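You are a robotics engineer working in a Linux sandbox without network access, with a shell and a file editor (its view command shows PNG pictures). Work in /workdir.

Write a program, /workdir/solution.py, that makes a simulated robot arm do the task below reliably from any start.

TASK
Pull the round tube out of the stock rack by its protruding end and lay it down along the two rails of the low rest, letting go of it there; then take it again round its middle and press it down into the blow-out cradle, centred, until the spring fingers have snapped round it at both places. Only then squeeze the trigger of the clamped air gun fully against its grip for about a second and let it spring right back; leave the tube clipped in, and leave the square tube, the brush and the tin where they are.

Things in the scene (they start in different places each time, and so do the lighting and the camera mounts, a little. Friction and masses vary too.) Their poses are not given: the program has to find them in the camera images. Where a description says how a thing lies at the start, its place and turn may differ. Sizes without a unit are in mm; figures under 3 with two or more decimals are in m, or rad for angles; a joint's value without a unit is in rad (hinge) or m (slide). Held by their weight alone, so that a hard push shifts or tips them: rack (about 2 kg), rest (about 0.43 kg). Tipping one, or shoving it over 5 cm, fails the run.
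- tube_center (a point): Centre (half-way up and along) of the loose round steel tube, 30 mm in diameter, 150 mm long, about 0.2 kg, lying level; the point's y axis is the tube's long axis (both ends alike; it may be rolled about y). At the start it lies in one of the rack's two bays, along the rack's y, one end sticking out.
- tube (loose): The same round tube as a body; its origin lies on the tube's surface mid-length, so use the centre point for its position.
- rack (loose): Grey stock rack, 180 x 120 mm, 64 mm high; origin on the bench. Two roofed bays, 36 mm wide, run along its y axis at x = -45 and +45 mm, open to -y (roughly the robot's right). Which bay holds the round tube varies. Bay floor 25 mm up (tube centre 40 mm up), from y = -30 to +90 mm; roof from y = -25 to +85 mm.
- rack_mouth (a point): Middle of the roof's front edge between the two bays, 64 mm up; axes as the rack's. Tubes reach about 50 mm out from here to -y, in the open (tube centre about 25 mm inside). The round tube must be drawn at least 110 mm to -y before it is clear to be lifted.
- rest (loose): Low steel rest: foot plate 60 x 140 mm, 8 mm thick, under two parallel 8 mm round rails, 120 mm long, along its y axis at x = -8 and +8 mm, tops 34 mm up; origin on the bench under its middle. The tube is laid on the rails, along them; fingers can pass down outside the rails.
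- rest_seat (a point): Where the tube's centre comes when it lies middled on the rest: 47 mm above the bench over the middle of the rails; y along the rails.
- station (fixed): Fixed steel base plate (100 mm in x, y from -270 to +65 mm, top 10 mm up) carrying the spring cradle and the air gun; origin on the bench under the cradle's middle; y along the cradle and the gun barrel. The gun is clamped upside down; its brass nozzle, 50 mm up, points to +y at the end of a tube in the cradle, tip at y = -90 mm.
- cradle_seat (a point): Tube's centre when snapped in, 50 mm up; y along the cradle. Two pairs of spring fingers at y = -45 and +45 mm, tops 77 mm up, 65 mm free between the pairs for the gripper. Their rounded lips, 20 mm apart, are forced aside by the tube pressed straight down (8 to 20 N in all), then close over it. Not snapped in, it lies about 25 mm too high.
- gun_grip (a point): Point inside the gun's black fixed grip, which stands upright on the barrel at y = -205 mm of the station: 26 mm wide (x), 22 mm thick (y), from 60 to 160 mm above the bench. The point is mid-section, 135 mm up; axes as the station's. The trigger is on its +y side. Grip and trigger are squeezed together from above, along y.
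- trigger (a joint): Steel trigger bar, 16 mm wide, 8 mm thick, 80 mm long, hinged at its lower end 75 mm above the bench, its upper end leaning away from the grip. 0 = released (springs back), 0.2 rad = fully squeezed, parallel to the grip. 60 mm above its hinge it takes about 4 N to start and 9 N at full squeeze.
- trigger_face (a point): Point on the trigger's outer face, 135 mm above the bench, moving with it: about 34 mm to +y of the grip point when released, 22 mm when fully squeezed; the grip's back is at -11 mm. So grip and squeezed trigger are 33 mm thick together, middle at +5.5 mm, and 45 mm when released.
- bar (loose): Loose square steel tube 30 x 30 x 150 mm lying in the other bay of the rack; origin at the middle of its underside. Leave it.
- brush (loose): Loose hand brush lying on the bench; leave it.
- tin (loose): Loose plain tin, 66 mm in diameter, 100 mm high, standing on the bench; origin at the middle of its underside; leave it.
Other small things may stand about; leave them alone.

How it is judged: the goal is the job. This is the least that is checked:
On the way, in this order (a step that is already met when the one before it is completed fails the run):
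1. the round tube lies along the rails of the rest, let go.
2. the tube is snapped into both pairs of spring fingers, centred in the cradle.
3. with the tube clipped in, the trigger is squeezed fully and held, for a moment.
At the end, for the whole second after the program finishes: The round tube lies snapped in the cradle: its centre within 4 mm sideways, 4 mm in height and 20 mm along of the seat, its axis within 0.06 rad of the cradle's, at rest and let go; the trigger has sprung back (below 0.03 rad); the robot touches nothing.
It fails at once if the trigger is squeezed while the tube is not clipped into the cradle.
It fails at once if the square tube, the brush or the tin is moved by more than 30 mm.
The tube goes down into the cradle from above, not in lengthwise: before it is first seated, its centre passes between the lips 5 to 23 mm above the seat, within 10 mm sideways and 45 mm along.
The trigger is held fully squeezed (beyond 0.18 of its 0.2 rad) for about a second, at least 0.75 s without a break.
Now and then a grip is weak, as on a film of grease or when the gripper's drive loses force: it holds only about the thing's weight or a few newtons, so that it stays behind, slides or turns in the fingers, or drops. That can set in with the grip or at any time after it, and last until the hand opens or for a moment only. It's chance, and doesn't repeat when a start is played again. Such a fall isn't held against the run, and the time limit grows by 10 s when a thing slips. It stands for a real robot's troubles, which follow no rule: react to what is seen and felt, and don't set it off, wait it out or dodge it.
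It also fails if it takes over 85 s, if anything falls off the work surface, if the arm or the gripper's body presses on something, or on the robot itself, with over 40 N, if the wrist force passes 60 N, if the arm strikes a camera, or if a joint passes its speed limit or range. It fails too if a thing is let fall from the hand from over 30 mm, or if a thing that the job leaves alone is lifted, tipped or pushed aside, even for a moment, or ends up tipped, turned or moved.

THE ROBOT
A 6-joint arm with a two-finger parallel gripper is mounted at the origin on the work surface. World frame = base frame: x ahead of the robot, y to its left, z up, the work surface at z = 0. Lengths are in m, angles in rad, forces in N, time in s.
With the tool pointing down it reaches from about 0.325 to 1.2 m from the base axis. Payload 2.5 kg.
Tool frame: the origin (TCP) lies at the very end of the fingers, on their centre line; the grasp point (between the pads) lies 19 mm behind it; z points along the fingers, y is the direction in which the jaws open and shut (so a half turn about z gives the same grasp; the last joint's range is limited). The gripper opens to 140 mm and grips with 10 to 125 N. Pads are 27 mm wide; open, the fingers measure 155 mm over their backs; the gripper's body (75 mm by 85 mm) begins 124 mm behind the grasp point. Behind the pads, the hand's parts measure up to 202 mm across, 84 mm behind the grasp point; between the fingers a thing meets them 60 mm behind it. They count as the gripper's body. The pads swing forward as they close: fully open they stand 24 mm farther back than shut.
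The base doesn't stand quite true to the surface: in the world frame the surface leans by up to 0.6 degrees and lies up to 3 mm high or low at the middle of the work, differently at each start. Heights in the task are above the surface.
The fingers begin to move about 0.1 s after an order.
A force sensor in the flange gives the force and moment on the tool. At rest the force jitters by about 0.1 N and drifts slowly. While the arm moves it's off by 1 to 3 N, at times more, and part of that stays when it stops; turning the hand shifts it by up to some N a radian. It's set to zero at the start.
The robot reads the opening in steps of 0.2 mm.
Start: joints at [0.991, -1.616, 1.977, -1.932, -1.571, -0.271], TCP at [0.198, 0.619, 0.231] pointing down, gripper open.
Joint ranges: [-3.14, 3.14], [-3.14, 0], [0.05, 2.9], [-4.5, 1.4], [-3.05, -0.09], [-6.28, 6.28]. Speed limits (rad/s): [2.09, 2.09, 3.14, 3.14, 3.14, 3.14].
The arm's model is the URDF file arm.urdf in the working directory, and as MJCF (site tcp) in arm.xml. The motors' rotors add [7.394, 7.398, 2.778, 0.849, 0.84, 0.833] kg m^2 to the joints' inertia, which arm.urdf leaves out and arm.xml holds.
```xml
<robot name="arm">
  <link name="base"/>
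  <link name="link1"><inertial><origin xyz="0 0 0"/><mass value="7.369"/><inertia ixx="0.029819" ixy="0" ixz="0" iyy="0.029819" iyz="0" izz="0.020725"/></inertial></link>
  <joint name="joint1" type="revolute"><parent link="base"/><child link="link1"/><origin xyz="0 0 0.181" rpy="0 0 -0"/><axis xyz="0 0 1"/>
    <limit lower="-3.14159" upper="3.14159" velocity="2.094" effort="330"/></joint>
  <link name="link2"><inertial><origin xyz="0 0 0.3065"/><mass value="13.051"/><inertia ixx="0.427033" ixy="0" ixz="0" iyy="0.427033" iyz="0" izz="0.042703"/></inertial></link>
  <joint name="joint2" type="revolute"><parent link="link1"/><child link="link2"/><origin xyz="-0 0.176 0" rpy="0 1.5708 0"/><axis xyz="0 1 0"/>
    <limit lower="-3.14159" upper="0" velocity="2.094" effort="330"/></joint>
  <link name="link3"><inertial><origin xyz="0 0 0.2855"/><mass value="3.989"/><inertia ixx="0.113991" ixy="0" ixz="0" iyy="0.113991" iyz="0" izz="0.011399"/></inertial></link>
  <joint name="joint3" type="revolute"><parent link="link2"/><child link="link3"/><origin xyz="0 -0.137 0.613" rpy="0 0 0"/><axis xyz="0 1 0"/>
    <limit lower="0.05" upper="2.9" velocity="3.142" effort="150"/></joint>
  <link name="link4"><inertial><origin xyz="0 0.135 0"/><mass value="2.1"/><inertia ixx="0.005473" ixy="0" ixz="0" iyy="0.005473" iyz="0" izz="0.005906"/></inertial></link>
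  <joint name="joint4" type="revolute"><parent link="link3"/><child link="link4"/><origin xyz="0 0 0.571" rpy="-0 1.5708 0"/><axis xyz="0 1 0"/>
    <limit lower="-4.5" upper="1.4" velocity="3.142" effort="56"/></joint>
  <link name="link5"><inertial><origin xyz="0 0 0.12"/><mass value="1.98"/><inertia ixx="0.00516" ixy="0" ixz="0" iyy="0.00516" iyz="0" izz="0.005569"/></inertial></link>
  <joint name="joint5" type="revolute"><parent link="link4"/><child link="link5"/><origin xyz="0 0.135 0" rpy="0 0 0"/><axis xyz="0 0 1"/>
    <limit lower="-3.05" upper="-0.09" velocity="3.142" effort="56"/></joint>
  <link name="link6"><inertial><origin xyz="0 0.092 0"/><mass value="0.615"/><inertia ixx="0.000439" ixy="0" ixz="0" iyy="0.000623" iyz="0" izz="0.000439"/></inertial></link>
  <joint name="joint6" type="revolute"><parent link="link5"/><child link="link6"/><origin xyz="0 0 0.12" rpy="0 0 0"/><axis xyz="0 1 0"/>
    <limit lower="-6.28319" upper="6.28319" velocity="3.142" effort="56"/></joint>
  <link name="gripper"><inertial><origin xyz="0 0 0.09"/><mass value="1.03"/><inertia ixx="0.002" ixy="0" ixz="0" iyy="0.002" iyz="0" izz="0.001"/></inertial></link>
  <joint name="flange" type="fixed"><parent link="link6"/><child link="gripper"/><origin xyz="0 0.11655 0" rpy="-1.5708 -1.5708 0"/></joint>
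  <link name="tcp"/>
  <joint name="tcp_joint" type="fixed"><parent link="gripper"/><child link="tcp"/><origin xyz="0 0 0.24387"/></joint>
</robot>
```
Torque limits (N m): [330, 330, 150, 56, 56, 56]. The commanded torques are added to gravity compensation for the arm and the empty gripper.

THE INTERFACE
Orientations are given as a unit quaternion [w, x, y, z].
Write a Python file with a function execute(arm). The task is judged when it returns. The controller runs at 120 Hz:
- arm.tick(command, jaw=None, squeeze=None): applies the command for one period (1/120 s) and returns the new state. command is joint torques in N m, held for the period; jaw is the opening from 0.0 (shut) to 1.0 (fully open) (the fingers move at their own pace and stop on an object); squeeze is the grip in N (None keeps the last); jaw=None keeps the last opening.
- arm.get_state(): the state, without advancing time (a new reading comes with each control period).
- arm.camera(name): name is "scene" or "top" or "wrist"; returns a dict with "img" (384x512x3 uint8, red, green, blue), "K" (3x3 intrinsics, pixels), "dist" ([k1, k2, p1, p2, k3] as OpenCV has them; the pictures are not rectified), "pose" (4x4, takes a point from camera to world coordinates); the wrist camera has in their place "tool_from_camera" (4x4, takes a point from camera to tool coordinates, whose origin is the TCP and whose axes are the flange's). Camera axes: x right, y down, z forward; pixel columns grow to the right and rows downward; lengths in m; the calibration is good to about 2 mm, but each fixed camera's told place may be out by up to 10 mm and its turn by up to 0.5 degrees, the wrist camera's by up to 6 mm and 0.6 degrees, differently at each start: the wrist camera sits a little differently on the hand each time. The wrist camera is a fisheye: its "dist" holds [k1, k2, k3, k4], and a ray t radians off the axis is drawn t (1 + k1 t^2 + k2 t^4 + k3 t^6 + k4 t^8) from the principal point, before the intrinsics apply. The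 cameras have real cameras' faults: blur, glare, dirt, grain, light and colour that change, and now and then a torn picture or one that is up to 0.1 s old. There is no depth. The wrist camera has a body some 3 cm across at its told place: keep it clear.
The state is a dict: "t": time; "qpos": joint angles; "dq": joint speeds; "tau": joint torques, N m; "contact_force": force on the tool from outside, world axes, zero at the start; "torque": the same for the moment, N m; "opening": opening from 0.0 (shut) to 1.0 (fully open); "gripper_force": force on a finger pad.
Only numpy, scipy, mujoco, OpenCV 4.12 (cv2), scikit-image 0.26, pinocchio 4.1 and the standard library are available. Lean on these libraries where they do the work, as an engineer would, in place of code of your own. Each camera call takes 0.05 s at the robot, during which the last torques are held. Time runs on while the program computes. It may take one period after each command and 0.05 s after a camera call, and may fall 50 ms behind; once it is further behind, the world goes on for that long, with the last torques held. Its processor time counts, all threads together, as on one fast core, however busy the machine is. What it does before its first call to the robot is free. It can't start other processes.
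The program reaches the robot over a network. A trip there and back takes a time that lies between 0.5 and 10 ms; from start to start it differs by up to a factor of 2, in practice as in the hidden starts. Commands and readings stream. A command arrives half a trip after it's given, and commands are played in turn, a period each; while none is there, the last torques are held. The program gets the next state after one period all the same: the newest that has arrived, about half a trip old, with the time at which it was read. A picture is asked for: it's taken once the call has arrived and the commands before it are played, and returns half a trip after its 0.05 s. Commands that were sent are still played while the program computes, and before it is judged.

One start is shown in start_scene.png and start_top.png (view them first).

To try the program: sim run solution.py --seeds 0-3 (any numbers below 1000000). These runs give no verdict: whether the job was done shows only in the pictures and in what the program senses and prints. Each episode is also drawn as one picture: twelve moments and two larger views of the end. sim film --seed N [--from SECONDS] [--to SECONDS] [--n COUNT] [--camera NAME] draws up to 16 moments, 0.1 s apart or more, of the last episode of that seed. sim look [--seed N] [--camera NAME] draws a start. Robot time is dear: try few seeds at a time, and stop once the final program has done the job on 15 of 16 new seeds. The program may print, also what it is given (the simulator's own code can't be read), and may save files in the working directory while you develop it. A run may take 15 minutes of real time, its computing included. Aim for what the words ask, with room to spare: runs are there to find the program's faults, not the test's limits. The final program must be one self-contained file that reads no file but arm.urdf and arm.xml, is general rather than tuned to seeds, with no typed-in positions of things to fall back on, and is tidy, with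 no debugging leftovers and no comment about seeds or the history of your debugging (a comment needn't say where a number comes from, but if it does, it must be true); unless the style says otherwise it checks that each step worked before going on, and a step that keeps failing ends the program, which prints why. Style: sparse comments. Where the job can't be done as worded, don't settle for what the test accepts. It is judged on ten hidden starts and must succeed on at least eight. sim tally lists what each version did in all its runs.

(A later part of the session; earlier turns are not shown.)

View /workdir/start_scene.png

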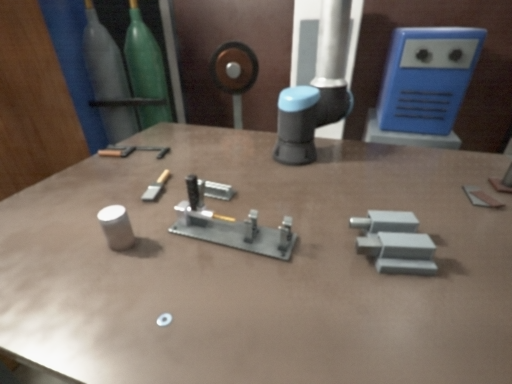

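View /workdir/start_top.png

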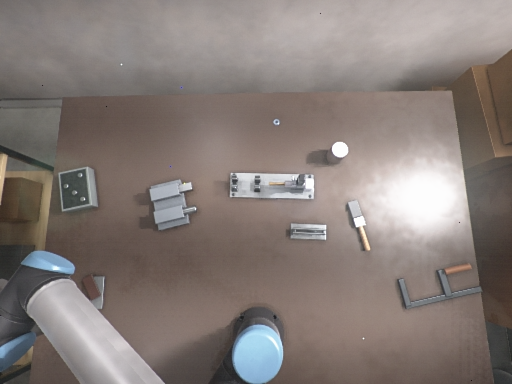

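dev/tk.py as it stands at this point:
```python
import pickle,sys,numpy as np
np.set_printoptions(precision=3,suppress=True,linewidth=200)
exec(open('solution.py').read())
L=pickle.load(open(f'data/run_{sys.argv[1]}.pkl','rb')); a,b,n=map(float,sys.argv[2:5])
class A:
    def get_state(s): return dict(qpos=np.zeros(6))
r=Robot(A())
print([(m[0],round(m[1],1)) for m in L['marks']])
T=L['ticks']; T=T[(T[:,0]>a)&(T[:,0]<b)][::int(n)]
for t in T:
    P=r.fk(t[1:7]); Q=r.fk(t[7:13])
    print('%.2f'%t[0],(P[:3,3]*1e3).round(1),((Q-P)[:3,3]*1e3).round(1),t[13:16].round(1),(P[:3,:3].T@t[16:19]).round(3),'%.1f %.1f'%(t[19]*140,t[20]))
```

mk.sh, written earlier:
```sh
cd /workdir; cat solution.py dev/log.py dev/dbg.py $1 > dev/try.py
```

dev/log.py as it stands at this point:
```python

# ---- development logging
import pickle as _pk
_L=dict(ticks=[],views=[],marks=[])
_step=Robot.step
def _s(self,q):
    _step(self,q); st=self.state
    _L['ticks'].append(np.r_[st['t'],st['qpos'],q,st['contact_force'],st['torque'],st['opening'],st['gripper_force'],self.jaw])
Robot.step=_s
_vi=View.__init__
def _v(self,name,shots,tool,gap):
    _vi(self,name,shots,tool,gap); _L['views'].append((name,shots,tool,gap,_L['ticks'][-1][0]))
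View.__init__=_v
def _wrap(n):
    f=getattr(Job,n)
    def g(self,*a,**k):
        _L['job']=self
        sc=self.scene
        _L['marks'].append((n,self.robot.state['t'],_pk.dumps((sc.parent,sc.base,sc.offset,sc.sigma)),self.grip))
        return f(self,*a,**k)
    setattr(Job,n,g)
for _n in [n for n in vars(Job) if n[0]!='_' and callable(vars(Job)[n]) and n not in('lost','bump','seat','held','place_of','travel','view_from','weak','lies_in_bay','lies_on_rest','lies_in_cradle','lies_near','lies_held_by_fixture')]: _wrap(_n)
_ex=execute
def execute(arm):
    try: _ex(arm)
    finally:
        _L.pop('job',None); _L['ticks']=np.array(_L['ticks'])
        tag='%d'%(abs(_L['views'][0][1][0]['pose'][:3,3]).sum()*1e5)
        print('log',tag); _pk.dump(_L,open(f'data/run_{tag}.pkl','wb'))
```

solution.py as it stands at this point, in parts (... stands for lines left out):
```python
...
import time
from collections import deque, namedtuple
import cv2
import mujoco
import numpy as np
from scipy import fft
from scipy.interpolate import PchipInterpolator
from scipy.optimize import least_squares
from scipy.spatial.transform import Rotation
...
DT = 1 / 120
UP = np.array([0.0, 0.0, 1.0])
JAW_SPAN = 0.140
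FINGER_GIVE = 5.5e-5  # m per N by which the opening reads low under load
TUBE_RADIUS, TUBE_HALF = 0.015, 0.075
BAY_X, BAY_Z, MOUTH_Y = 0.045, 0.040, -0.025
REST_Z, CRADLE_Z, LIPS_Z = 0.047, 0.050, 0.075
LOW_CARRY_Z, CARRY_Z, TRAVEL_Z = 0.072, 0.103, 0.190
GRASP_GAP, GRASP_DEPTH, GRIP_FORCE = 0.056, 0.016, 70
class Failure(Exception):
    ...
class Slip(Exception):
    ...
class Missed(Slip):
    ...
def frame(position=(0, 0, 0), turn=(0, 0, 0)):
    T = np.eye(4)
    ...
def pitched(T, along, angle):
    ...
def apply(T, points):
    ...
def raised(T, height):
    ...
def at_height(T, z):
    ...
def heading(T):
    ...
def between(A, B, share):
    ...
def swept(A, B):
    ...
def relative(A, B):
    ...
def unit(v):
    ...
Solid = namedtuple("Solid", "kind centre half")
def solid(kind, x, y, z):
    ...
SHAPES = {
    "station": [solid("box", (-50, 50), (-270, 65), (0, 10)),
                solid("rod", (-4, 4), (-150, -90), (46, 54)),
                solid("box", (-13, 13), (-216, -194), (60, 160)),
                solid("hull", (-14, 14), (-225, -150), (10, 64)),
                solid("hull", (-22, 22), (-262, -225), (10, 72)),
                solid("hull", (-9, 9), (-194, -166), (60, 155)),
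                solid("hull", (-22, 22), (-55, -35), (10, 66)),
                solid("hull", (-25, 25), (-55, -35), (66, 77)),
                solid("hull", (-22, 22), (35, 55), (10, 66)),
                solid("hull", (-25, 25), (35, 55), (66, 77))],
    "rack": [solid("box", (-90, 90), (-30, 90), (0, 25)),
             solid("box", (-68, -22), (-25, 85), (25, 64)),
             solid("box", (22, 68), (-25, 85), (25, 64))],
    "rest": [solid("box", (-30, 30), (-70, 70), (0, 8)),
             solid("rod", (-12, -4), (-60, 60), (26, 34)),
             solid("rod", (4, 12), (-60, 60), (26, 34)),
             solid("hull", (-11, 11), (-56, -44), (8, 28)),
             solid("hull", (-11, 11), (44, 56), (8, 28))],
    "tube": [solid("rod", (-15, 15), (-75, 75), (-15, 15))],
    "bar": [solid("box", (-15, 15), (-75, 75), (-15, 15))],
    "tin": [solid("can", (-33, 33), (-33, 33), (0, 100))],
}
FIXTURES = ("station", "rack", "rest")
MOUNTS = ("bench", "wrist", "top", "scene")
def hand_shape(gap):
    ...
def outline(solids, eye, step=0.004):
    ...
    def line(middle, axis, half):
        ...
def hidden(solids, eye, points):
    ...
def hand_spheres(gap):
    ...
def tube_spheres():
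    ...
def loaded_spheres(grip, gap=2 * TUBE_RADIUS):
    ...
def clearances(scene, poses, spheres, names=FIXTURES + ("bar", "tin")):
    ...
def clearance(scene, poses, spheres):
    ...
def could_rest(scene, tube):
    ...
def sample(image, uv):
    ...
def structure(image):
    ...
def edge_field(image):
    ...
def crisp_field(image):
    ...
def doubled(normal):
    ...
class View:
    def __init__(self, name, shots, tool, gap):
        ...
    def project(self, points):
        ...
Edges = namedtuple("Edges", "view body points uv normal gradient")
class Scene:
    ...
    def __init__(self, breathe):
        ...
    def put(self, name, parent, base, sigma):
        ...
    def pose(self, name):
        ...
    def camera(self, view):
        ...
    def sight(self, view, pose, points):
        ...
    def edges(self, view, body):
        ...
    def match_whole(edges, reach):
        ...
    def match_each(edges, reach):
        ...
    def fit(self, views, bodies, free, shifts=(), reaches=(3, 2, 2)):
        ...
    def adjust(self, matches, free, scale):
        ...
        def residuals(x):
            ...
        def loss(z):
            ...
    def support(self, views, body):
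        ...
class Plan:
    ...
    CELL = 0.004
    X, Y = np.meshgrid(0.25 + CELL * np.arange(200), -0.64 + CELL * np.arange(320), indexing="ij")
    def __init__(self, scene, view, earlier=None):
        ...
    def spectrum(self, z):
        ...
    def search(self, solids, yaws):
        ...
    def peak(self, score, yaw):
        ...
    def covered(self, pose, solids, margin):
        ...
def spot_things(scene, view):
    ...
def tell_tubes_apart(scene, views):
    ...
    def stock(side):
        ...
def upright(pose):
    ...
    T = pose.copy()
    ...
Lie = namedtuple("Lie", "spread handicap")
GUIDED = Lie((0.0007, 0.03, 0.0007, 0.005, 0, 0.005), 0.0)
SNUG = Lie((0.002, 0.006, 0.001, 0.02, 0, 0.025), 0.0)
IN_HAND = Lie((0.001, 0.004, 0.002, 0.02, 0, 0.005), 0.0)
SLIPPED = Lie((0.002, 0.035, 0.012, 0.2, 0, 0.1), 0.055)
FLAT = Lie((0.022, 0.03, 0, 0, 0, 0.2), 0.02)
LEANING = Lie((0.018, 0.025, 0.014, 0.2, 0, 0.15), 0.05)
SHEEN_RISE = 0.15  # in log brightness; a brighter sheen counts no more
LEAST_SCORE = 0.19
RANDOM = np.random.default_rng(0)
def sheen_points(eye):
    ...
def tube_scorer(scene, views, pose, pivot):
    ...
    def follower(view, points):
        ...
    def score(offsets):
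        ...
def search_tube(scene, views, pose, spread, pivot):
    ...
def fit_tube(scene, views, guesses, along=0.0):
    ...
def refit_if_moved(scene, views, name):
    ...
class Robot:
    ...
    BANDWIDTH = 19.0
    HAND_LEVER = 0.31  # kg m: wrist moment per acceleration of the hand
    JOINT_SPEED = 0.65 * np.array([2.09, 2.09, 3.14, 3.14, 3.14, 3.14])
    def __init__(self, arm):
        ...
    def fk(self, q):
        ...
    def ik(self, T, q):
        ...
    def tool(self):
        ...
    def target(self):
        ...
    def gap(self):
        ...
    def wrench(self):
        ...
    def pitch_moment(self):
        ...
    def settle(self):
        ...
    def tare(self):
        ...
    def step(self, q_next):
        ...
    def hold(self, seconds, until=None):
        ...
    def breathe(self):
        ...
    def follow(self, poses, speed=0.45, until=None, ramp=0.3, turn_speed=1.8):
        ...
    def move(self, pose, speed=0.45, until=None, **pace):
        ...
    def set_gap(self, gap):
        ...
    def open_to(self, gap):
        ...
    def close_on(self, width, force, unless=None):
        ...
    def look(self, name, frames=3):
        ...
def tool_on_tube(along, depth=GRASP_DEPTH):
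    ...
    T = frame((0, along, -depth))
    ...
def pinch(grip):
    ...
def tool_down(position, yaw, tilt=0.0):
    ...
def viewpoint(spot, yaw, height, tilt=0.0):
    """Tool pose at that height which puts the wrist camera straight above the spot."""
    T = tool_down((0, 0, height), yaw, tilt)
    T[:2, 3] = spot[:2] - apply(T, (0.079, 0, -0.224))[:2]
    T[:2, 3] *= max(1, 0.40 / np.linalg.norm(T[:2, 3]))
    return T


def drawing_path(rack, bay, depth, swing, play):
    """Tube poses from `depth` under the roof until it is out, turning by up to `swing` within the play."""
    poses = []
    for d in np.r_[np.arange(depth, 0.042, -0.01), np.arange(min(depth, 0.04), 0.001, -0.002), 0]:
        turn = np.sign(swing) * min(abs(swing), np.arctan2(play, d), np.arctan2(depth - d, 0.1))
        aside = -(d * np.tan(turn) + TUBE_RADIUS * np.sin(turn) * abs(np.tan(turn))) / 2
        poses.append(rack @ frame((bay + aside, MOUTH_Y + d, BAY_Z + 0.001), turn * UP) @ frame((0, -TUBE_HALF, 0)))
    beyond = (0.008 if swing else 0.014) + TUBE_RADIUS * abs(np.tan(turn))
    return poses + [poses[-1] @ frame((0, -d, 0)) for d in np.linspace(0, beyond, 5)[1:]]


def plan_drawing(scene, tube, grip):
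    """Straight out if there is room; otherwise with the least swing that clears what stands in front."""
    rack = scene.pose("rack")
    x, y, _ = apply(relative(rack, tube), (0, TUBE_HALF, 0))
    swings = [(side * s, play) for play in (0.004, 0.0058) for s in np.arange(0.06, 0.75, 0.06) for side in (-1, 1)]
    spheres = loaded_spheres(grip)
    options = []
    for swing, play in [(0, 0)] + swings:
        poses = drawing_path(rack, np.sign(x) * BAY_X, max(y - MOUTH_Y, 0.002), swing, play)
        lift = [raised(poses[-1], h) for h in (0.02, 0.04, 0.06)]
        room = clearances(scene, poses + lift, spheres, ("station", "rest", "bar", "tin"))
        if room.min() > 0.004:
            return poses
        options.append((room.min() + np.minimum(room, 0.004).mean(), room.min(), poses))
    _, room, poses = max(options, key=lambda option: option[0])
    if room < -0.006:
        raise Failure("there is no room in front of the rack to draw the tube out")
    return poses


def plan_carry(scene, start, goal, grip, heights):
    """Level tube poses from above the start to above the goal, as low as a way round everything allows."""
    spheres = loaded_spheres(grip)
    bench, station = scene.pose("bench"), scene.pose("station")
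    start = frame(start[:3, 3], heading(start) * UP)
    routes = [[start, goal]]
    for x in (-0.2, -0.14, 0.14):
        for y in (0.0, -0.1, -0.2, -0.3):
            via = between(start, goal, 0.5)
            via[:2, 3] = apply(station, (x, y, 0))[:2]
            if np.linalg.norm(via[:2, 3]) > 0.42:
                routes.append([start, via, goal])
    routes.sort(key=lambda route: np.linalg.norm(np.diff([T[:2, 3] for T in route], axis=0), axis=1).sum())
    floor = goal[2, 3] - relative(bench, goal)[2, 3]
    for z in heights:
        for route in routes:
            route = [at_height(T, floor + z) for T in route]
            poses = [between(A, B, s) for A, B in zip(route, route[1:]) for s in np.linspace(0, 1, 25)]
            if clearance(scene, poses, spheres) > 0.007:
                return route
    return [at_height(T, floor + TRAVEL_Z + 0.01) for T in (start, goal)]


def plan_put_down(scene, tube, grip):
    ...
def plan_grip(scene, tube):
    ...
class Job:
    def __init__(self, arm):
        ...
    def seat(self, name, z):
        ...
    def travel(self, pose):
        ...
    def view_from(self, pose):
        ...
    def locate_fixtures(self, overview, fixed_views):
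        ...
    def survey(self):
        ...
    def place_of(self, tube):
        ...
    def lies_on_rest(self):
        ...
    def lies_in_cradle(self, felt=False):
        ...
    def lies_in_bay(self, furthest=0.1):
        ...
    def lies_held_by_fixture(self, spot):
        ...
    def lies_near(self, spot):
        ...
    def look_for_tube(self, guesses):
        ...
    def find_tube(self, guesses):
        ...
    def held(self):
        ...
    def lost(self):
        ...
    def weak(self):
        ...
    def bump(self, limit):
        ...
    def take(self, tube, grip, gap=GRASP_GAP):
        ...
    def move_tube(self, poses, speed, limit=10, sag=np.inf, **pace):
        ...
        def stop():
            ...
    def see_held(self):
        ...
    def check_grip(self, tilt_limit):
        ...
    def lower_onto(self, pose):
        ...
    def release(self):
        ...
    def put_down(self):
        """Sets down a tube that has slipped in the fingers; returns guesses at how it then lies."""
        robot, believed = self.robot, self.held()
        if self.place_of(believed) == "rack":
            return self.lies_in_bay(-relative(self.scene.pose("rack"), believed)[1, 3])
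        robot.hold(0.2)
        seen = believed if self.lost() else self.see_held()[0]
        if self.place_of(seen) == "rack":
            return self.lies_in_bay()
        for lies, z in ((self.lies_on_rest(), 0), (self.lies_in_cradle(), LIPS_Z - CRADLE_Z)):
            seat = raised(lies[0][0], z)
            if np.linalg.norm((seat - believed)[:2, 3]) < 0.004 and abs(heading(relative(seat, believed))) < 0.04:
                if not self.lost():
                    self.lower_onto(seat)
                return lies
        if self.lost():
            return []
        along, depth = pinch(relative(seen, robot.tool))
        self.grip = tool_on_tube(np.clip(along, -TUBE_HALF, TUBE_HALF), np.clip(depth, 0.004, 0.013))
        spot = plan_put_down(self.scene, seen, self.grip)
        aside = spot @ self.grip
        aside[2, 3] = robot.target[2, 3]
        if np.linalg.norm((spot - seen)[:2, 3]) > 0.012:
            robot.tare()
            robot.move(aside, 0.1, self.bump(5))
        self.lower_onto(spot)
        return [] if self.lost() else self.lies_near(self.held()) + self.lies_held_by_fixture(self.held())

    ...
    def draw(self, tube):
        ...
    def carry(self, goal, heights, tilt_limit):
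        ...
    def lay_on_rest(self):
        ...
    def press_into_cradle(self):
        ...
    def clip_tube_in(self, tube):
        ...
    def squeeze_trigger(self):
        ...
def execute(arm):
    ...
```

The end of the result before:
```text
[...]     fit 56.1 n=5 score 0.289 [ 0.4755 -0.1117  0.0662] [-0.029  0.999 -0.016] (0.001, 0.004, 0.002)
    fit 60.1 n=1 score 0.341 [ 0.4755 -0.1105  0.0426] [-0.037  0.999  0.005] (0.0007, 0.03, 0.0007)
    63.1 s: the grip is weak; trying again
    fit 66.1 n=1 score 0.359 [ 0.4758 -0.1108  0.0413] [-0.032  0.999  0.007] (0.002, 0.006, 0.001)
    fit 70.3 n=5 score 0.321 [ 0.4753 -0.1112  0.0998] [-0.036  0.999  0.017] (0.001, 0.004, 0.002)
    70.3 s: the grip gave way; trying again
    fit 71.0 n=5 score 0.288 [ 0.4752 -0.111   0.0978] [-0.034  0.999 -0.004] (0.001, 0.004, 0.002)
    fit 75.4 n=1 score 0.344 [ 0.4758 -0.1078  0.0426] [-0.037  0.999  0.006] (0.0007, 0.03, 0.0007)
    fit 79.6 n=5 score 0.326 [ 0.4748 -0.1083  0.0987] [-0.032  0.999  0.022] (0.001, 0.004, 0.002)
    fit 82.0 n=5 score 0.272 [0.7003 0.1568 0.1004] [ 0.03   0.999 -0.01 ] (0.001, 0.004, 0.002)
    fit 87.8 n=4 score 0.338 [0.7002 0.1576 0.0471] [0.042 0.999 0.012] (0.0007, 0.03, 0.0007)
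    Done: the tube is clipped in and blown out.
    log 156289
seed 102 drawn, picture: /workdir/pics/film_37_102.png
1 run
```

```bash
cd /workdir && python - <<'EOF'
s=open('solution.py').read()
def rep(a,b,n=1):
    global s
    assert s.count(a)==n,(a,s.count(a))
    s=s.replace(a,b)
a=s.index('def drawing_path'); b=s.index('    spheres = loaded_spheres(grip)\n    options = []')
s=s[:a]+'''def drawing_path(mouth, depth, swing, play):
    """Poses of the tube's rear end from `depth` under the roof until out, turning up to `swing` within the play."""
    poses = []
    for d in np.r_[np.arange(depth, 0.042, -0.01), np.arange(min(depth, 0.04), 0.001, -0.002), 0]:
        turn = np.sign(swing) * min(abs(swing), np.arctan2(play, d), np.arctan2(depth - d, 0.1))
        aside = -(d * np.tan(turn) + TUBE_RADIUS * np.sin(turn) * abs(np.tan(turn))) / 2
        poses.append(mouth @ frame((aside, d, 0), turn * UP))
    beyond = (0.008 if swing else 0.014) + TUBE_RADIUS * abs(np.tan(turn))
    return poses + [poses[-1] @ frame((0, -d, 0)) for d in np.linspace(0, beyond, 5)[1:]]


def plan_drawing(scene, tube, grip):
    """Straight out if there is room; otherwise with the least swing that clears what stands in front."""
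    rack = scene.pose("rack")
    local = relative(rack, tube)
    x, y, z = apply(local, (0, TUBE_HALF, 0))
    # A level tube is lifted off the floor. A tipped one touches the roof: its rear keeps its height.
    pitch = np.arcsin(local[2, 1])
    mouth = rack @ frame((np.sign(x) * BAY_X, MOUTH_Y, z + (0.001 if pitch < 0.03 else 0)))
    rear_to_centre = frame(turn=(pitch / 2, 0, 0)) @ frame((0, -TUBE_HALF, 0))
    swings = [(side * s, play) for play in (0.004, 0.0058) for s in np.arange(0.06, 0.75, 0.06) for side in (-1, 1)]
'''+s[b:]
rep("poses = drawing_path(rack, np.sign(x) * BAY_X, max(y - MOUTH_Y, 0.002), swing, play)","poses = [T @ rear_to_centre for T in drawing_path(mouth, max(y - MOUTH_Y, 0.002), swing, play)]")
rep('''            return self.lies_in_bay(-relative(self.scene.pose("rack"), believed)[1, 3])
''','''            drawn = -relative(self.scene.pose("rack"), believed)[1, 3]
            return [(pose, lie._replace(handicap=-0.04)) for pose, lie in self.lies_in_bay(drawn)]
''')
open('solution.py','w').write(s)
l=open('dev/log.py').read()
l=l.replace("_L['views'].append((name,shots,tool,gap,","shots=[dict(shots[0],img=_med(shots))]; _L['views'].append((name,shots,tool,gap,")
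l=l.replace("_vi=View.__init__","""def _med(sh):
    if len(sh)==1: return sh[0]['img']
    a,b,c=(s['img'] for s in sh); return np.maximum(np.minimum(a,b),np.minimum(np.maximum(a,b),c))
_vi=View.__init__""")
open('dev/log.py','w').write(l)
EOF
sh dev/mk.sh dev/i3.py; sim run dev/try.py --seeds 102; sim tally | tail -3
```

```text
seed 102: ran (67.18 s)
  peaks (forces smoothed over 0.04 s; joint_speed as a share of its limit): {'wrist_N': 5.83, 'joint_speed': 0.62}
  printed:
    inject ('draw', 0, 0.8, 'drive', 3)
    fault at 15.725
    15.9 s: the grip gave way; trying again
    fit 19.0 n=8 score 0.230 [0.4522 0.203  0.0345] [0.478 0.872 0.107] (0.002, 0.006, 0.001)
    22.0 s: the grip is weak; trying again
    fit 25.0 n=1 score 0.227 [0.4519 0.2015 0.0332] [0.468 0.874 0.132] (0.002, 0.006, 0.001)
    28.5 s: the tube caught on something; trying again
    fit 31.7 n=9 score 0.256 [0.4498 0.199  0.0364] [0.49  0.868 0.079] (0.002, 0.006, 0.001)
    35.0 s: the tube caught on something; trying again
    fit 38.2 n=9 score 0.255 [0.4464 0.1925 0.0338] [0.481 0.862 0.158] (0.002, 0.006, 0.001)
    41.8 s: the tube caught on something; trying again
    fit 45.0 n=10 score 0.240 [0.4453 0.1899 0.0343] [0.478 0.872 0.105] (0.002, 0.006, 0.001)
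    48.4 s: the tube caught on something; trying again
    fit 51.6 n=10 score 0.248 [0.4414 0.1813 0.0278] [0.478 0.864 0.155] (0.002, 0.006, 0.001)
    55.1 s: the tube caught on something; trying again
    fit 58.4 n=11 score 0.237 [0.4406 0.1743 0.0257] [0.443 0.873 0.206] (0.002, 0.006, 0.001)
    62.0 s: the tube caught on something; trying again
    fit 65.3 n=12 score 0.257 [0.434  0.1689 0.0248] [0.488 0.848 0.208] (0.002, 0.006, 0.001)
    Stopped: the tube could not be brought into the cradle
    log 156289
seed 102 drawn, picture: /workdir/pics/film_38_102.png
1 run
version 17, dev/try.py: 1 runs, on seeds 102; peak wrist force 19 N, highest fall 3 mm, largest shift of a thing to be left alone 0 mm
version 18, dev/try.py: 1 runs, on seeds 102; peak wrist force 6 N, highest fall 2 mm, largest shift of a thing to be left alone 0 mm
The program as it stands hasn't run.
```

```bash
cd /workdir && python dev/tk.py 156289 27.4 28.6 2 | tail -n +2; echo;  python dev/tk.py 156289 21.3 22.1 4 | tail -n +2; echo; python dev/tk.py 156289 34.6 35.1 2 | tail -n +2
```

```text
27.41 [452.8 203.   20.3] [-0.2  0.   0. ] [-0.2 -0.   0.4] [-0.005 -0.317 -0.008] 42.7 0.0
27.43 [452.9 203.   20.3] [-0.2  0.   0. ] [-0.4  0.1  0.3] [ 0.    -0.318 -0.005] 41.5 0.0
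27.44 [452.9 203.   20.3] [-0.2  0.   0. ] [-0.2  0.1  0.4] [ 0.011 -0.31  -0.002] 40.4 0.0
27.46 [452.9 203.   20.3] [-0.2  0.   0. ] [-0.2  0.2  0.3] [ 0.005 -0.31  -0.003] 39.2 0.0
27.48 [452.9 202.9  20.3] [-0.2  0.   0. ] [-0.2  0.2  0.2] [-0.007 -0.312 -0.005] 38.0 0.0
27.49 [452.9 202.9  20.3] [-0.2  0.   0. ] [-0.1  0.   0.2] [ 0.009 -0.318 -0.004] 36.8 0.0
27.51 [452.9 202.9  20.3] [-0.2  0.   0. ] [-0.4 -0.1  0.4] [ 0.008 -0.318  0.008] 35.6 0.0
27.52 [452.9 202.9  20.3] [-0.2  0.   0. ] [0.1 0.3 0.3] [-0.01  -0.31   0.005] 34.5 0.0
27.54 [452.9 202.9  20.3] [-0.2  0.   0. ] [-0.1  0.2  0.3] [ 0.004 -0.314 -0.001] 33.3 0.0
27.56 [452.9 202.9  20.3] [-0.2  0.   0. ] [-0.2  0.1  0.4] [ 0.003 -0.314 -0.001] 32.1 0.0
27.57 [452.9 202.9  20.3] [-0.2  0.   0. ] [-0.1  0.1  0.4] [ 0.012 -0.315 -0.001] 30.9 0.0
27.59 [452.8 202.9  20.3] [-0.2  0.   0.1] [-1.7  0.8  0. ] [ 0.348 -0.415  0.006] 30.0 1.5
27.61 [452.9 202.9  20.3] [-0.2  0.1  0. ] [-0.7 -0.6  1.6] [ 0.176 -0.637 -0.014] 29.3 12.8
27.62 [452.9 202.9  20.3] [-0.2  0.1  0. ] [-1.5 -0.5  2.7] [ 0.362 -0.603 -0.021] 28.3 28.3
27.64 [452.9 202.9  20.3] [-0.2  0.1 -0. ] [-2.2 -0.9  3.8] [ 0.45  -0.654 -0.051] 27.6 42.1
27.66 [452.9 202.9  20.4] [-0.2  0.1 -0. ] [-2.6 -1.1  4.8] [ 0.583 -0.768 -0.042] 26.9 55.5
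27.68 [453.  202.9  20.4] [-0.3  0.1 -0.1] [-2.5 -0.7  5.3] [ 0.646 -0.68  -0.062] 26.2 69.6
27.69 [453.  202.8  20.5] [-0.3  0.1 -0.1] [-2.4 -0.5  4.4] [ 0.652 -0.611 -0.055] 26.2 69.6
27.71 [453.  202.9  20.5] [-0.3  0.1 -0.2] [-2.4 -0.7  4. ] [ 0.569 -0.665 -0.053] 26.2 69.6
27.73 [453.  202.9  20.5] [-0.3  0.1 -0.2] [-2.2 -0.8  3.7] [ 0.48  -0.658 -0.048] 26.2 69.6
27.74 [453.  202.9  20.5] [-0.3  0.1 -0.2] [-2.2 -0.7  3.7] [ 0.478 -0.648 -0.046] 26.2 69.6
27.76 [453.  202.9  20.5] [-0.3  0.1 -0.2] [-1.9 -0.7  3.5] [ 0.457 -0.63  -0.049] 26.2 69.6
27.77 [453.  202.9  20.5] [-0.3  0.1 -0.2] [-2.  -0.6  3.5] [ 0.416 -0.616 -0.034] 26.2 69.6
27.79 [453.  202.9  20.5] [-0.3  0.1 -0.2] [-2.  -0.6  3.3] [ 0.425 -0.628 -0.034] 26.2 69.6
27.81 [453.  202.9  20.5] [-0.3  0.1 -0.2] [-1.9 -0.8  3.3] [ 0.466 -0.621 -0.05 ] 26.2 69.6
27.82 [453.  202.9  20.5] [-0.3  0.1 -0.2] [-2.1 -0.6  3.5] [ 0.452 -0.621 -0.042] 26.2 69.6
27.84 [453.  202.9  20.5] [-0.3  0.1 -0.2] [-2.  -0.6  3.5] [ 0.441 -0.673 -0.046] 26.2 69.6
27.86 [453.  202.9  20.5] [-0.3  0.1 -0.2] [-2.  -0.6  3.3] [ 0.444 -0.637 -0.039] 26.2 69.6
27.88 [453.  202.9  20.5] [-0.3  0.1 -0.2] [-1.7 -0.5  3.2] [ 0.427 -0.615 -0.035] 26.2 69.6
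27.89 [453.  202.9  20.5] [-0.3  0.1 -0.2] [-1.7 -0.7  3.4] [ 0.428 -0.638 -0.036] 26.2 69.6
27.91 [453.  202.9  20.5] [-0.3  0.1 -0.2] [-1.9 -0.6  3.3] [ 0.416 -0.604 -0.044] 26.2 69.6
27.93 [453.  202.9  20.5] [-0.3  0.1 -0.2] [-2.  -0.7  3.4] [ 0.48  -0.625 -0.047] 26.2 69.6
27.94 [453.  202.9  20.5] [-0.3  0.1 -0.2] [-1.9 -0.7  3.7] [ 0.439 -0.608 -0.048] 26.2 69.6
27.96 [453.  202.9  20.5] [-0.3  0.1 -0.2] [-2.  -0.6  3.4] [ 0.464 -0.65  -0.041] 26.2 69.6
27.98 [453.  202.9  20.5] [-0.3  0.1 -0.2] [-2.1 -1.1  3.5] [ 0.404 -0.602 -0.044] 26.2 69.6
27.99 [453.  202.9  20.5] [-0.2  0.2 -0.1] [-2.4 -1.6  2.7] [ 0.451 -1.005 -0.044] 26.2 69.6
28.01 [453.  202.9  20.6] [-0.2  0.2 -0.1] [-2.2 -1.8  2.1] [ 0.253 -1.028 -0.023] 26.2 69.5
28.02 [453.1 203.   20.7] [-0.2  0.3 -0.1] [-1.7 -1.7  1.2] [ 0.183 -0.906 -0.012] 26.2 69.4
28.04 [453.1 203.   20.8] [-0.1  0.3 -0. ] [-1.3 -1.5  0.2] [ 0.1   -0.821 -0.017] 26.2 69.3
28.06 [453.2 203.1  21. ] [-0.1  0.4  0. ] [-0.9 -0.9 -1. ] [ 0.044 -0.69  -0.005] 26.2 69.2
28.07 [453.3 203.3  21.2] [-0.1  0.4  0.1] [-0.7 -0.4 -1.6] [ 0.01  -0.573 -0.006] 26.2 69.1
28.09 [453.4 203.4  21.4] [0.  0.4 0.2] [-0.3 -0.5 -2.1] [-0.003 -0.506 -0.001] 26.2 69.1
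28.11 [453.5 203.6  21.6] [0.1 0.4 0.3] [-0.1  0.4 -3. ] [-0.003 -0.446 -0.01 ] 26.2 69.0
28.12 [453.6 203.7  21.8] [0.2 0.4 0.3] [-0.3  0.4 -2.8] [ 0.001 -0.399 -0.005] 26.2 69.0
28.14 [453.7 203.9  22.1] [0.2 0.3 0.4] [-0.1  1.  -3.2] [ 0.012 -0.364  0.01 ] 26.2 69.0
28.16 [453.7 203.9  22.3] [0.3 0.3 0.5] [-0.   0.4 -2.7] [ 0.013 -0.324  0.004] 26.2 69.0
28.18 [453.8 204.   22.6] [0.3 0.2 0.5] [-0.6  0.7 -2.7] [ 0.018 -0.3    0.013] 26.2 69.0
28.19 [453.8 204.   22.9] [0.4 0.2 0.6] [-0.2  0.2 -2.1] [ 0.002 -0.271  0.002] 26.2 69.0
28.21 [453.9 203.9  23.2] [0.4 0.1 0.6] [-0.5  0.9 -2.6] [-0.    -0.218 -0.   ] 26.2 69.0
28.23 [453.8 203.7  23.5] [0.4 0.  0.6] [-1.1  0.7 -2.7] [ 0.022 -0.219 -0.01 ] 26.2 69.0
28.24 [453.8 203.5  23.8] [ 0.4 -0.   0.6] [-0.4  1.3 -2.5] [-0.003 -0.165  0.002] 26.2 69.0
28.26 [453.7 203.2  24. ] [ 0.4 -0.   0.6] [-0.3  1.1 -2.7] [-0.013 -0.166  0.003] 26.2 69.0
28.27 [453.6 202.9  24.3] [ 0.3 -0.1  0.6] [-0.2  1.1 -2.7] [-0.009 -0.168 -0.008] 26.2 69.0
28.29 [453.4 202.5  24.4] [ 0.3 -0.1  0.6] [ 0.2  0.7 -2.7] [-0.039 -0.166  0.005] 26.2 69.0
28.31 [453.2 202.2  24.5] [ 0.3 -0.1  0.5] [ 0.1  0.8 -2.7] [-0.022 -0.165 -0.005] 26.2 69.0
28.32 [453.  201.9  24.6] [ 0.3 -0.1  0.5] [ 0.3  0.6 -2.8] [-0.045 -0.192 -0.002] 26.2 69.0
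28.34 [452.7 201.6  24.6] [ 0.3 -0.1  0.5] [-0.1  0.7 -2.6] [-0.042 -0.219 -0.003] 26.2 69.0
28.36 [452.4 201.4  24.6] [ 0.3 -0.   0.5] [-0.1  0.4 -2.4] [-0.047 -0.234  0.003] 26.2 69.0
28.38 [452.2 201.3  24.5] [ 0.2 -0.1  0.5] [ 1.   3.5 -3. ] [ 0.076  0.239 -0.004] 26.2 69.0
28.39 [451.7 200.4  24.5] [ 0.1 -0.4  0.5] [ 3.8  5.  -2.9] [-0.177  0.91   0.013] 26.2 69.0
28.41 [451.  199.5  24.5] [ 0.2 -0.4  0.5] [-4.1 -1.9 -2.9] [ 0.383 -0.91   0.001] 26.2 69.0
28.43 [450.7 198.7  24.5] [ 0.2 -0.3  0.5] [ 0.8 -1.9 -1.4] [-0.333 -0.52  -0.001] 26.2 69.0
28.44 [450.4 198.3  24.5] [ 0.3 -0.3  0.5] [-1.3  0.2 -1.4] [ 0.191 -0.336  0.   ] 26.2 69.0
28.46 [450.2 197.9  24.5] [ 0.4 -0.1  0.5] [-0.4 -1.8 -1.1] [-0.073 -0.553 -0.   ] 26.2 69.0
28.48 [450.1 197.8  24.4] [ 0.4 -0.1  0.5] [-0.2 -0.3 -1.8] [ 0.001 -0.264 -0.003] 26.2 69.0
28.49 [450.1 197.8  24.4] [0.4 0.  0.5] [-0.  -0.3 -1.3] [-0.078 -0.263  0.01 ] 26.2 69.0
28.51 [450.  197.8  24.3] [0.4 0.1 0.5] [ 0.3 -0.1 -1.3] [-0.018 -0.213 -0.003] 26.2 69.0
28.52 [449.8 197.8  24.1] [0.4 0.1 0.5] [ 0.1 -0.1 -2.1] [ 0.008 -0.219 -0.004] 26.2 69.0
28.54 [449.7 197.8  24. ] [0.5 0.1 0.5] [-0.2 -0.1 -2.4] [ 0.033 -0.25   0.004] 26.2 69.0
28.56 [449.7 197.8  24. ] [0.5 0.1 0.5] [ 0.  -0.1 -2.5] [ 0.008 -0.226 -0.008] 26.2 69.0
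28.57 [449.7 197.8  24. ] [0.5 0.1 0.5] [ 0.  -0.1 -1.9] [-0.016 -0.215 -0.004] 26.2 69.0
28.59 [449.7 197.8  23.9] [0.5 0.1 0.5] [-0.  -0.2 -2.3] [-0.013 -0.228  0.003] 26.2 69.0

21.31 [453.1 204.2  21.6] [-0.2  0.   0. ] [0.2 1.  0.1] [-0.006 -0.255 -0.002] 51.4 0.0
21.34 [453.1 204.2  21.6] [-0.2  0.   0. ] [0.3 0.8 0. ] [-0.012 -0.256  0.004] 49.1 0.0
21.38 [453.1 204.2  21.6] [-0.2  0.   0. ] [0.3 1.2 0.4] [-0.003 -0.254 -0.004] 46.7 0.0
21.41 [453.  204.2  21.6] [-0.2  0.   0. ] [0.1 0.9 0.1] [-0.003 -0.251 -0.004] 44.4 0.0
21.44 [453.  204.2  21.6] [-0.2  0.   0. ] [-0.   0.8  0.2] [ 0.008 -0.266 -0.006] 42.0 0.0
21.48 [453.  204.2  21.6] [-0.2  0.   0. ] [0.  1.  0.1] [ 0.025 -0.258 -0.004] 39.6 0.0
21.51 [453.  204.2  21.6] [-0.2  0.   0. ] [0.2 0.9 0.3] [-0.011 -0.258 -0.009] 37.5 0.0
21.54 [453.  204.2  21.6] [-0.2  0.   0.1] [0.4 1.2 0.1] [ 0.009 -0.258  0.005] 35.2 0.0
21.57 [453.  204.2  21.6] [-0.2  0.   0.1] [0.1 0.9 0.2] [ 0.01  -0.255 -0.004] 32.8 0.0
21.61 [453.1 204.2  21.6] [-0.2  0.   0. ] [ 2.7 -1.   0.6] [-0.927 -0.409  0.027] 30.4 1.2
21.64 [453.1 204.1  21.6] [-0.2  0.1  0. ] [-0.7  0.4  2.5] [ 0.361 -0.408 -0.028] 28.8 20.3
21.68 [453.1 204.1  21.7] [-0.3  0.1 -0.1] [-1.9 -0.5  4.5] [ 0.484 -0.697 -0.035] 27.1 47.9
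21.71 [453.2 204.1  21.8] [-0.4  0.1 -0.2] [-2.   0.2  4.7] [ 0.625 -0.607 -0.062] 26.2 69.5
21.74 [453.2 204.1  21.8] [-0.4  0.1 -0.2] [-1.6  0.1  3.8] [ 0.402 -0.553 -0.048] 26.2 69.5
21.77 [453.2 204.1  21.8] [-0.4  0.1 -0.2] [-1.4  0.1  3.7] [ 0.416 -0.587 -0.048] 26.2 69.4
21.81 [453.2 204.1  21.8] [-0.4  0.1 -0.2] [ 1.5 -0.2  1.4] [-0.638 -0.295  0.05 ] 26.2 69.5
21.84 [453.3 204.   21.9] [-0.4  0.2 -0.2] [-0.8  0.4  1.9] [ 0.235 -0.463 -0.038] 26.2 69.6
21.88 [453.3 204.   21.8] [-0.4  0.2 -0.2] [0.2 0.6 0.3] [-0.015 -0.307 -0.027] 26.7 62.0
21.91 [453.2 204.1  21.8] [-0.4  0.2 -0.1] [0.1 0.2 0.2] [-0.038 -0.366  0.   ] 28.1 34.4
21.94 [453.2 204.   21.7] [-0.3  0.2 -0.1] [0.2 0.4 0.4] [-0.055 -0.334 -0.006] 28.3 29.6
21.98 [453.2 204.   21.7] [-0.3  0.2 -0.1] [0.2 0.2 0.7] [-0.023 -0.378 -0.005] 28.3 28.8
22.01 [453.2 204.   21.7] [-0.3  0.1 -0.1] [-1.1  0.8  0.6] [ 0.43  -0.389 -0.036] 28.3 28.4
22.04 [453.3 204.   21.7] [-0.1  0.1  0. ] [-0.5  0.6  0.6] [ 0.238 -0.361 -0.032] 28.3 28.3
22.07 [453.3 204.   21.7] [-0.1  0.   0. ] [-0.5  0.4  1. ] [ 0.095 -0.414 -0.009] 28.3 28.2

34.61 [450.7 199.7  23.7] [-0.4  0.2 -0.2] [-1.4 -0.9  2.9] [ 0.276 -0.514 -0.02 ] 26.0 69.2
34.62 [450.7 199.7  23.7] [-0.4  0.2 -0.2] [-1.5 -1.1  2.7] [ 0.314 -0.533 -0.018] 26.0 69.2
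34.64 [450.7 199.7  23.7] [-0.4  0.2 -0.2] [-1.6 -1.4  2.9] [ 0.268 -0.464 -0.021] 26.0 69.2
34.66 [450.7 199.7  23.7] [-0.3  0.2 -0.2] [-2.6 -2.1  3. ] [ 0.424 -0.983 -0.037] 26.0 69.2
34.67 [450.7 199.7  23.7] [-0.3  0.3 -0.1] [-2.6 -2.9  2.7] [ 0.345 -1.136 -0.024] 26.0 69.2
34.69 [450.7 199.7  23.8] [-0.2  0.3 -0.1] [-2.7 -2.9  2.1] [ 0.245 -1.067 -0.015] 26.0 69.2
34.71 [450.8 199.8  23.8] [-0.2  0.4 -0.1] [-2.3 -2.3  2.2] [ 0.178 -0.959 -0.016] 26.0 69.2
34.73 [450.9 199.8  24. ] [-0.1  0.5 -0. ] [-1.6 -1.7  1.6] [ 0.142 -0.822 -0.017] 26.0 69.2
34.74 [451.  199.9  24.1] [-0.1  0.5  0. ] [-1.4 -1.   0.6] [ 0.129 -0.673 -0.009] 26.0 69.1
34.76 [451.2 199.9  24.3] [-0.1  0.5  0.1] [-0.7 -1.  -0.1] [ 0.073 -0.519 -0.007] 26.0 69.1
34.77 [451.3 200.   24.4] [-0.   0.5  0.1] [-0.3 -0.4 -1.2] [ 0.052 -0.404 -0.01 ] 26.0 69.0
34.79 [451.4 200.   24.6] [0.  0.5 0.2] [ 0.  -0.2 -1.5] [ 0.035 -0.269 -0.002] 26.0 68.9
34.81 [451.5 200.   24.8] [0.1 0.4 0.2] [ 0.4  0.3 -2.1] [ 0.041 -0.17   0.003] 26.0 68.9
34.83 [451.6 200.   25. ] [0.1 0.3 0.3] [ 0.6  0.9 -2.3] [ 0.016 -0.094  0.003] 26.0 68.8
34.84 [451.6 199.9  25.2] [0.1 0.2 0.3] [ 0.6  0.6 -2.5] [-0.017 -0.065 -0.   ] 26.0 68.8
34.86 [451.5 199.7  25.4] [0.2 0.1 0.4] [ 0.7  0.8 -2.5] [-0.017 -0.042  0.001] 26.0 68.8
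34.88 [451.5 199.5  25.5] [0.2 0.  0.4] [ 0.9  0.7 -2.4] [-0.01  -0.049 -0.006] 26.0 68.8
34.89 [451.4 199.3  25.7] [ 0.2 -0.   0.4] [ 0.4  1.  -2.1] [-0.019 -0.048 -0.006] 26.0 68.8
34.91 [451.2 199.   25.8] [ 0.2 -0.   0.4] [ 0.5  1.2 -2. ] [-0.059 -0.06   0.006] 26.0 68.8
34.92 [451.  198.8  25.8] [ 0.2 -0.   0.4] [ 0.6  1.  -1.6] [-0.096 -0.094  0.006] 26.0 68.8
34.94 [450.8 198.7  25.8] [ 0.2 -0.   0.4] [ 1.1  2.  -2. ] [-0.045  0.106  0.007] 26.0 68.8
34.96 [450.4 197.9  25.8] [ 0.  -0.4  0.4] [ 4.8  7.4 -3.5] [-0.057  1.412  0.005] 26.0 68.7
34.98 [449.7 196.9  25.7] [ 0.2 -0.4  0.5] [-4.7 -3.4 -3. ] [ 0.308 -1.109  0.002] 26.0 68.8
34.99 [449.3 196.2  25.7] [ 0.2 -0.3  0.5] [ 0.4 -0.7 -2.6] [-0.304 -0.244 -0.022] 26.0 68.8
35.01 [449.  195.7  25.7] [ 0.3 -0.3  0.5] [-1.8  0.8 -2.4] [ 0.245 -0.247 -0.014] 26.0 68.8
35.02 [448.8 195.4  25.7] [ 0.3 -0.2  0.5] [-1.  -1.3 -2.7] [-0.115 -0.502 -0.001] 26.0 68.8
35.04 [448.8 195.3  25.7] [ 0.4 -0.1  0.5] [-0.7  1.  -2.6] [ 0.014 -0.154  0.005] 26.0 68.8
35.06 [448.7 195.3  25.6] [ 0.4 -0.   0.5] [ 0.2  0.6 -2.9] [-0.095 -0.184 -0.003] 26.0 68.8
35.08 [448.6 195.3  25.5] [0.4 0.  0.4] [ 0.2  1.1 -2.7] [-0.025 -0.125  0.004] 26.0 68.8
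35.09 [448.5 195.3  25.4] [0.4 0.1 0.4] [-0.   0.8 -3.2] [ 0.018 -0.136  0.004] 26.0 68.8
```

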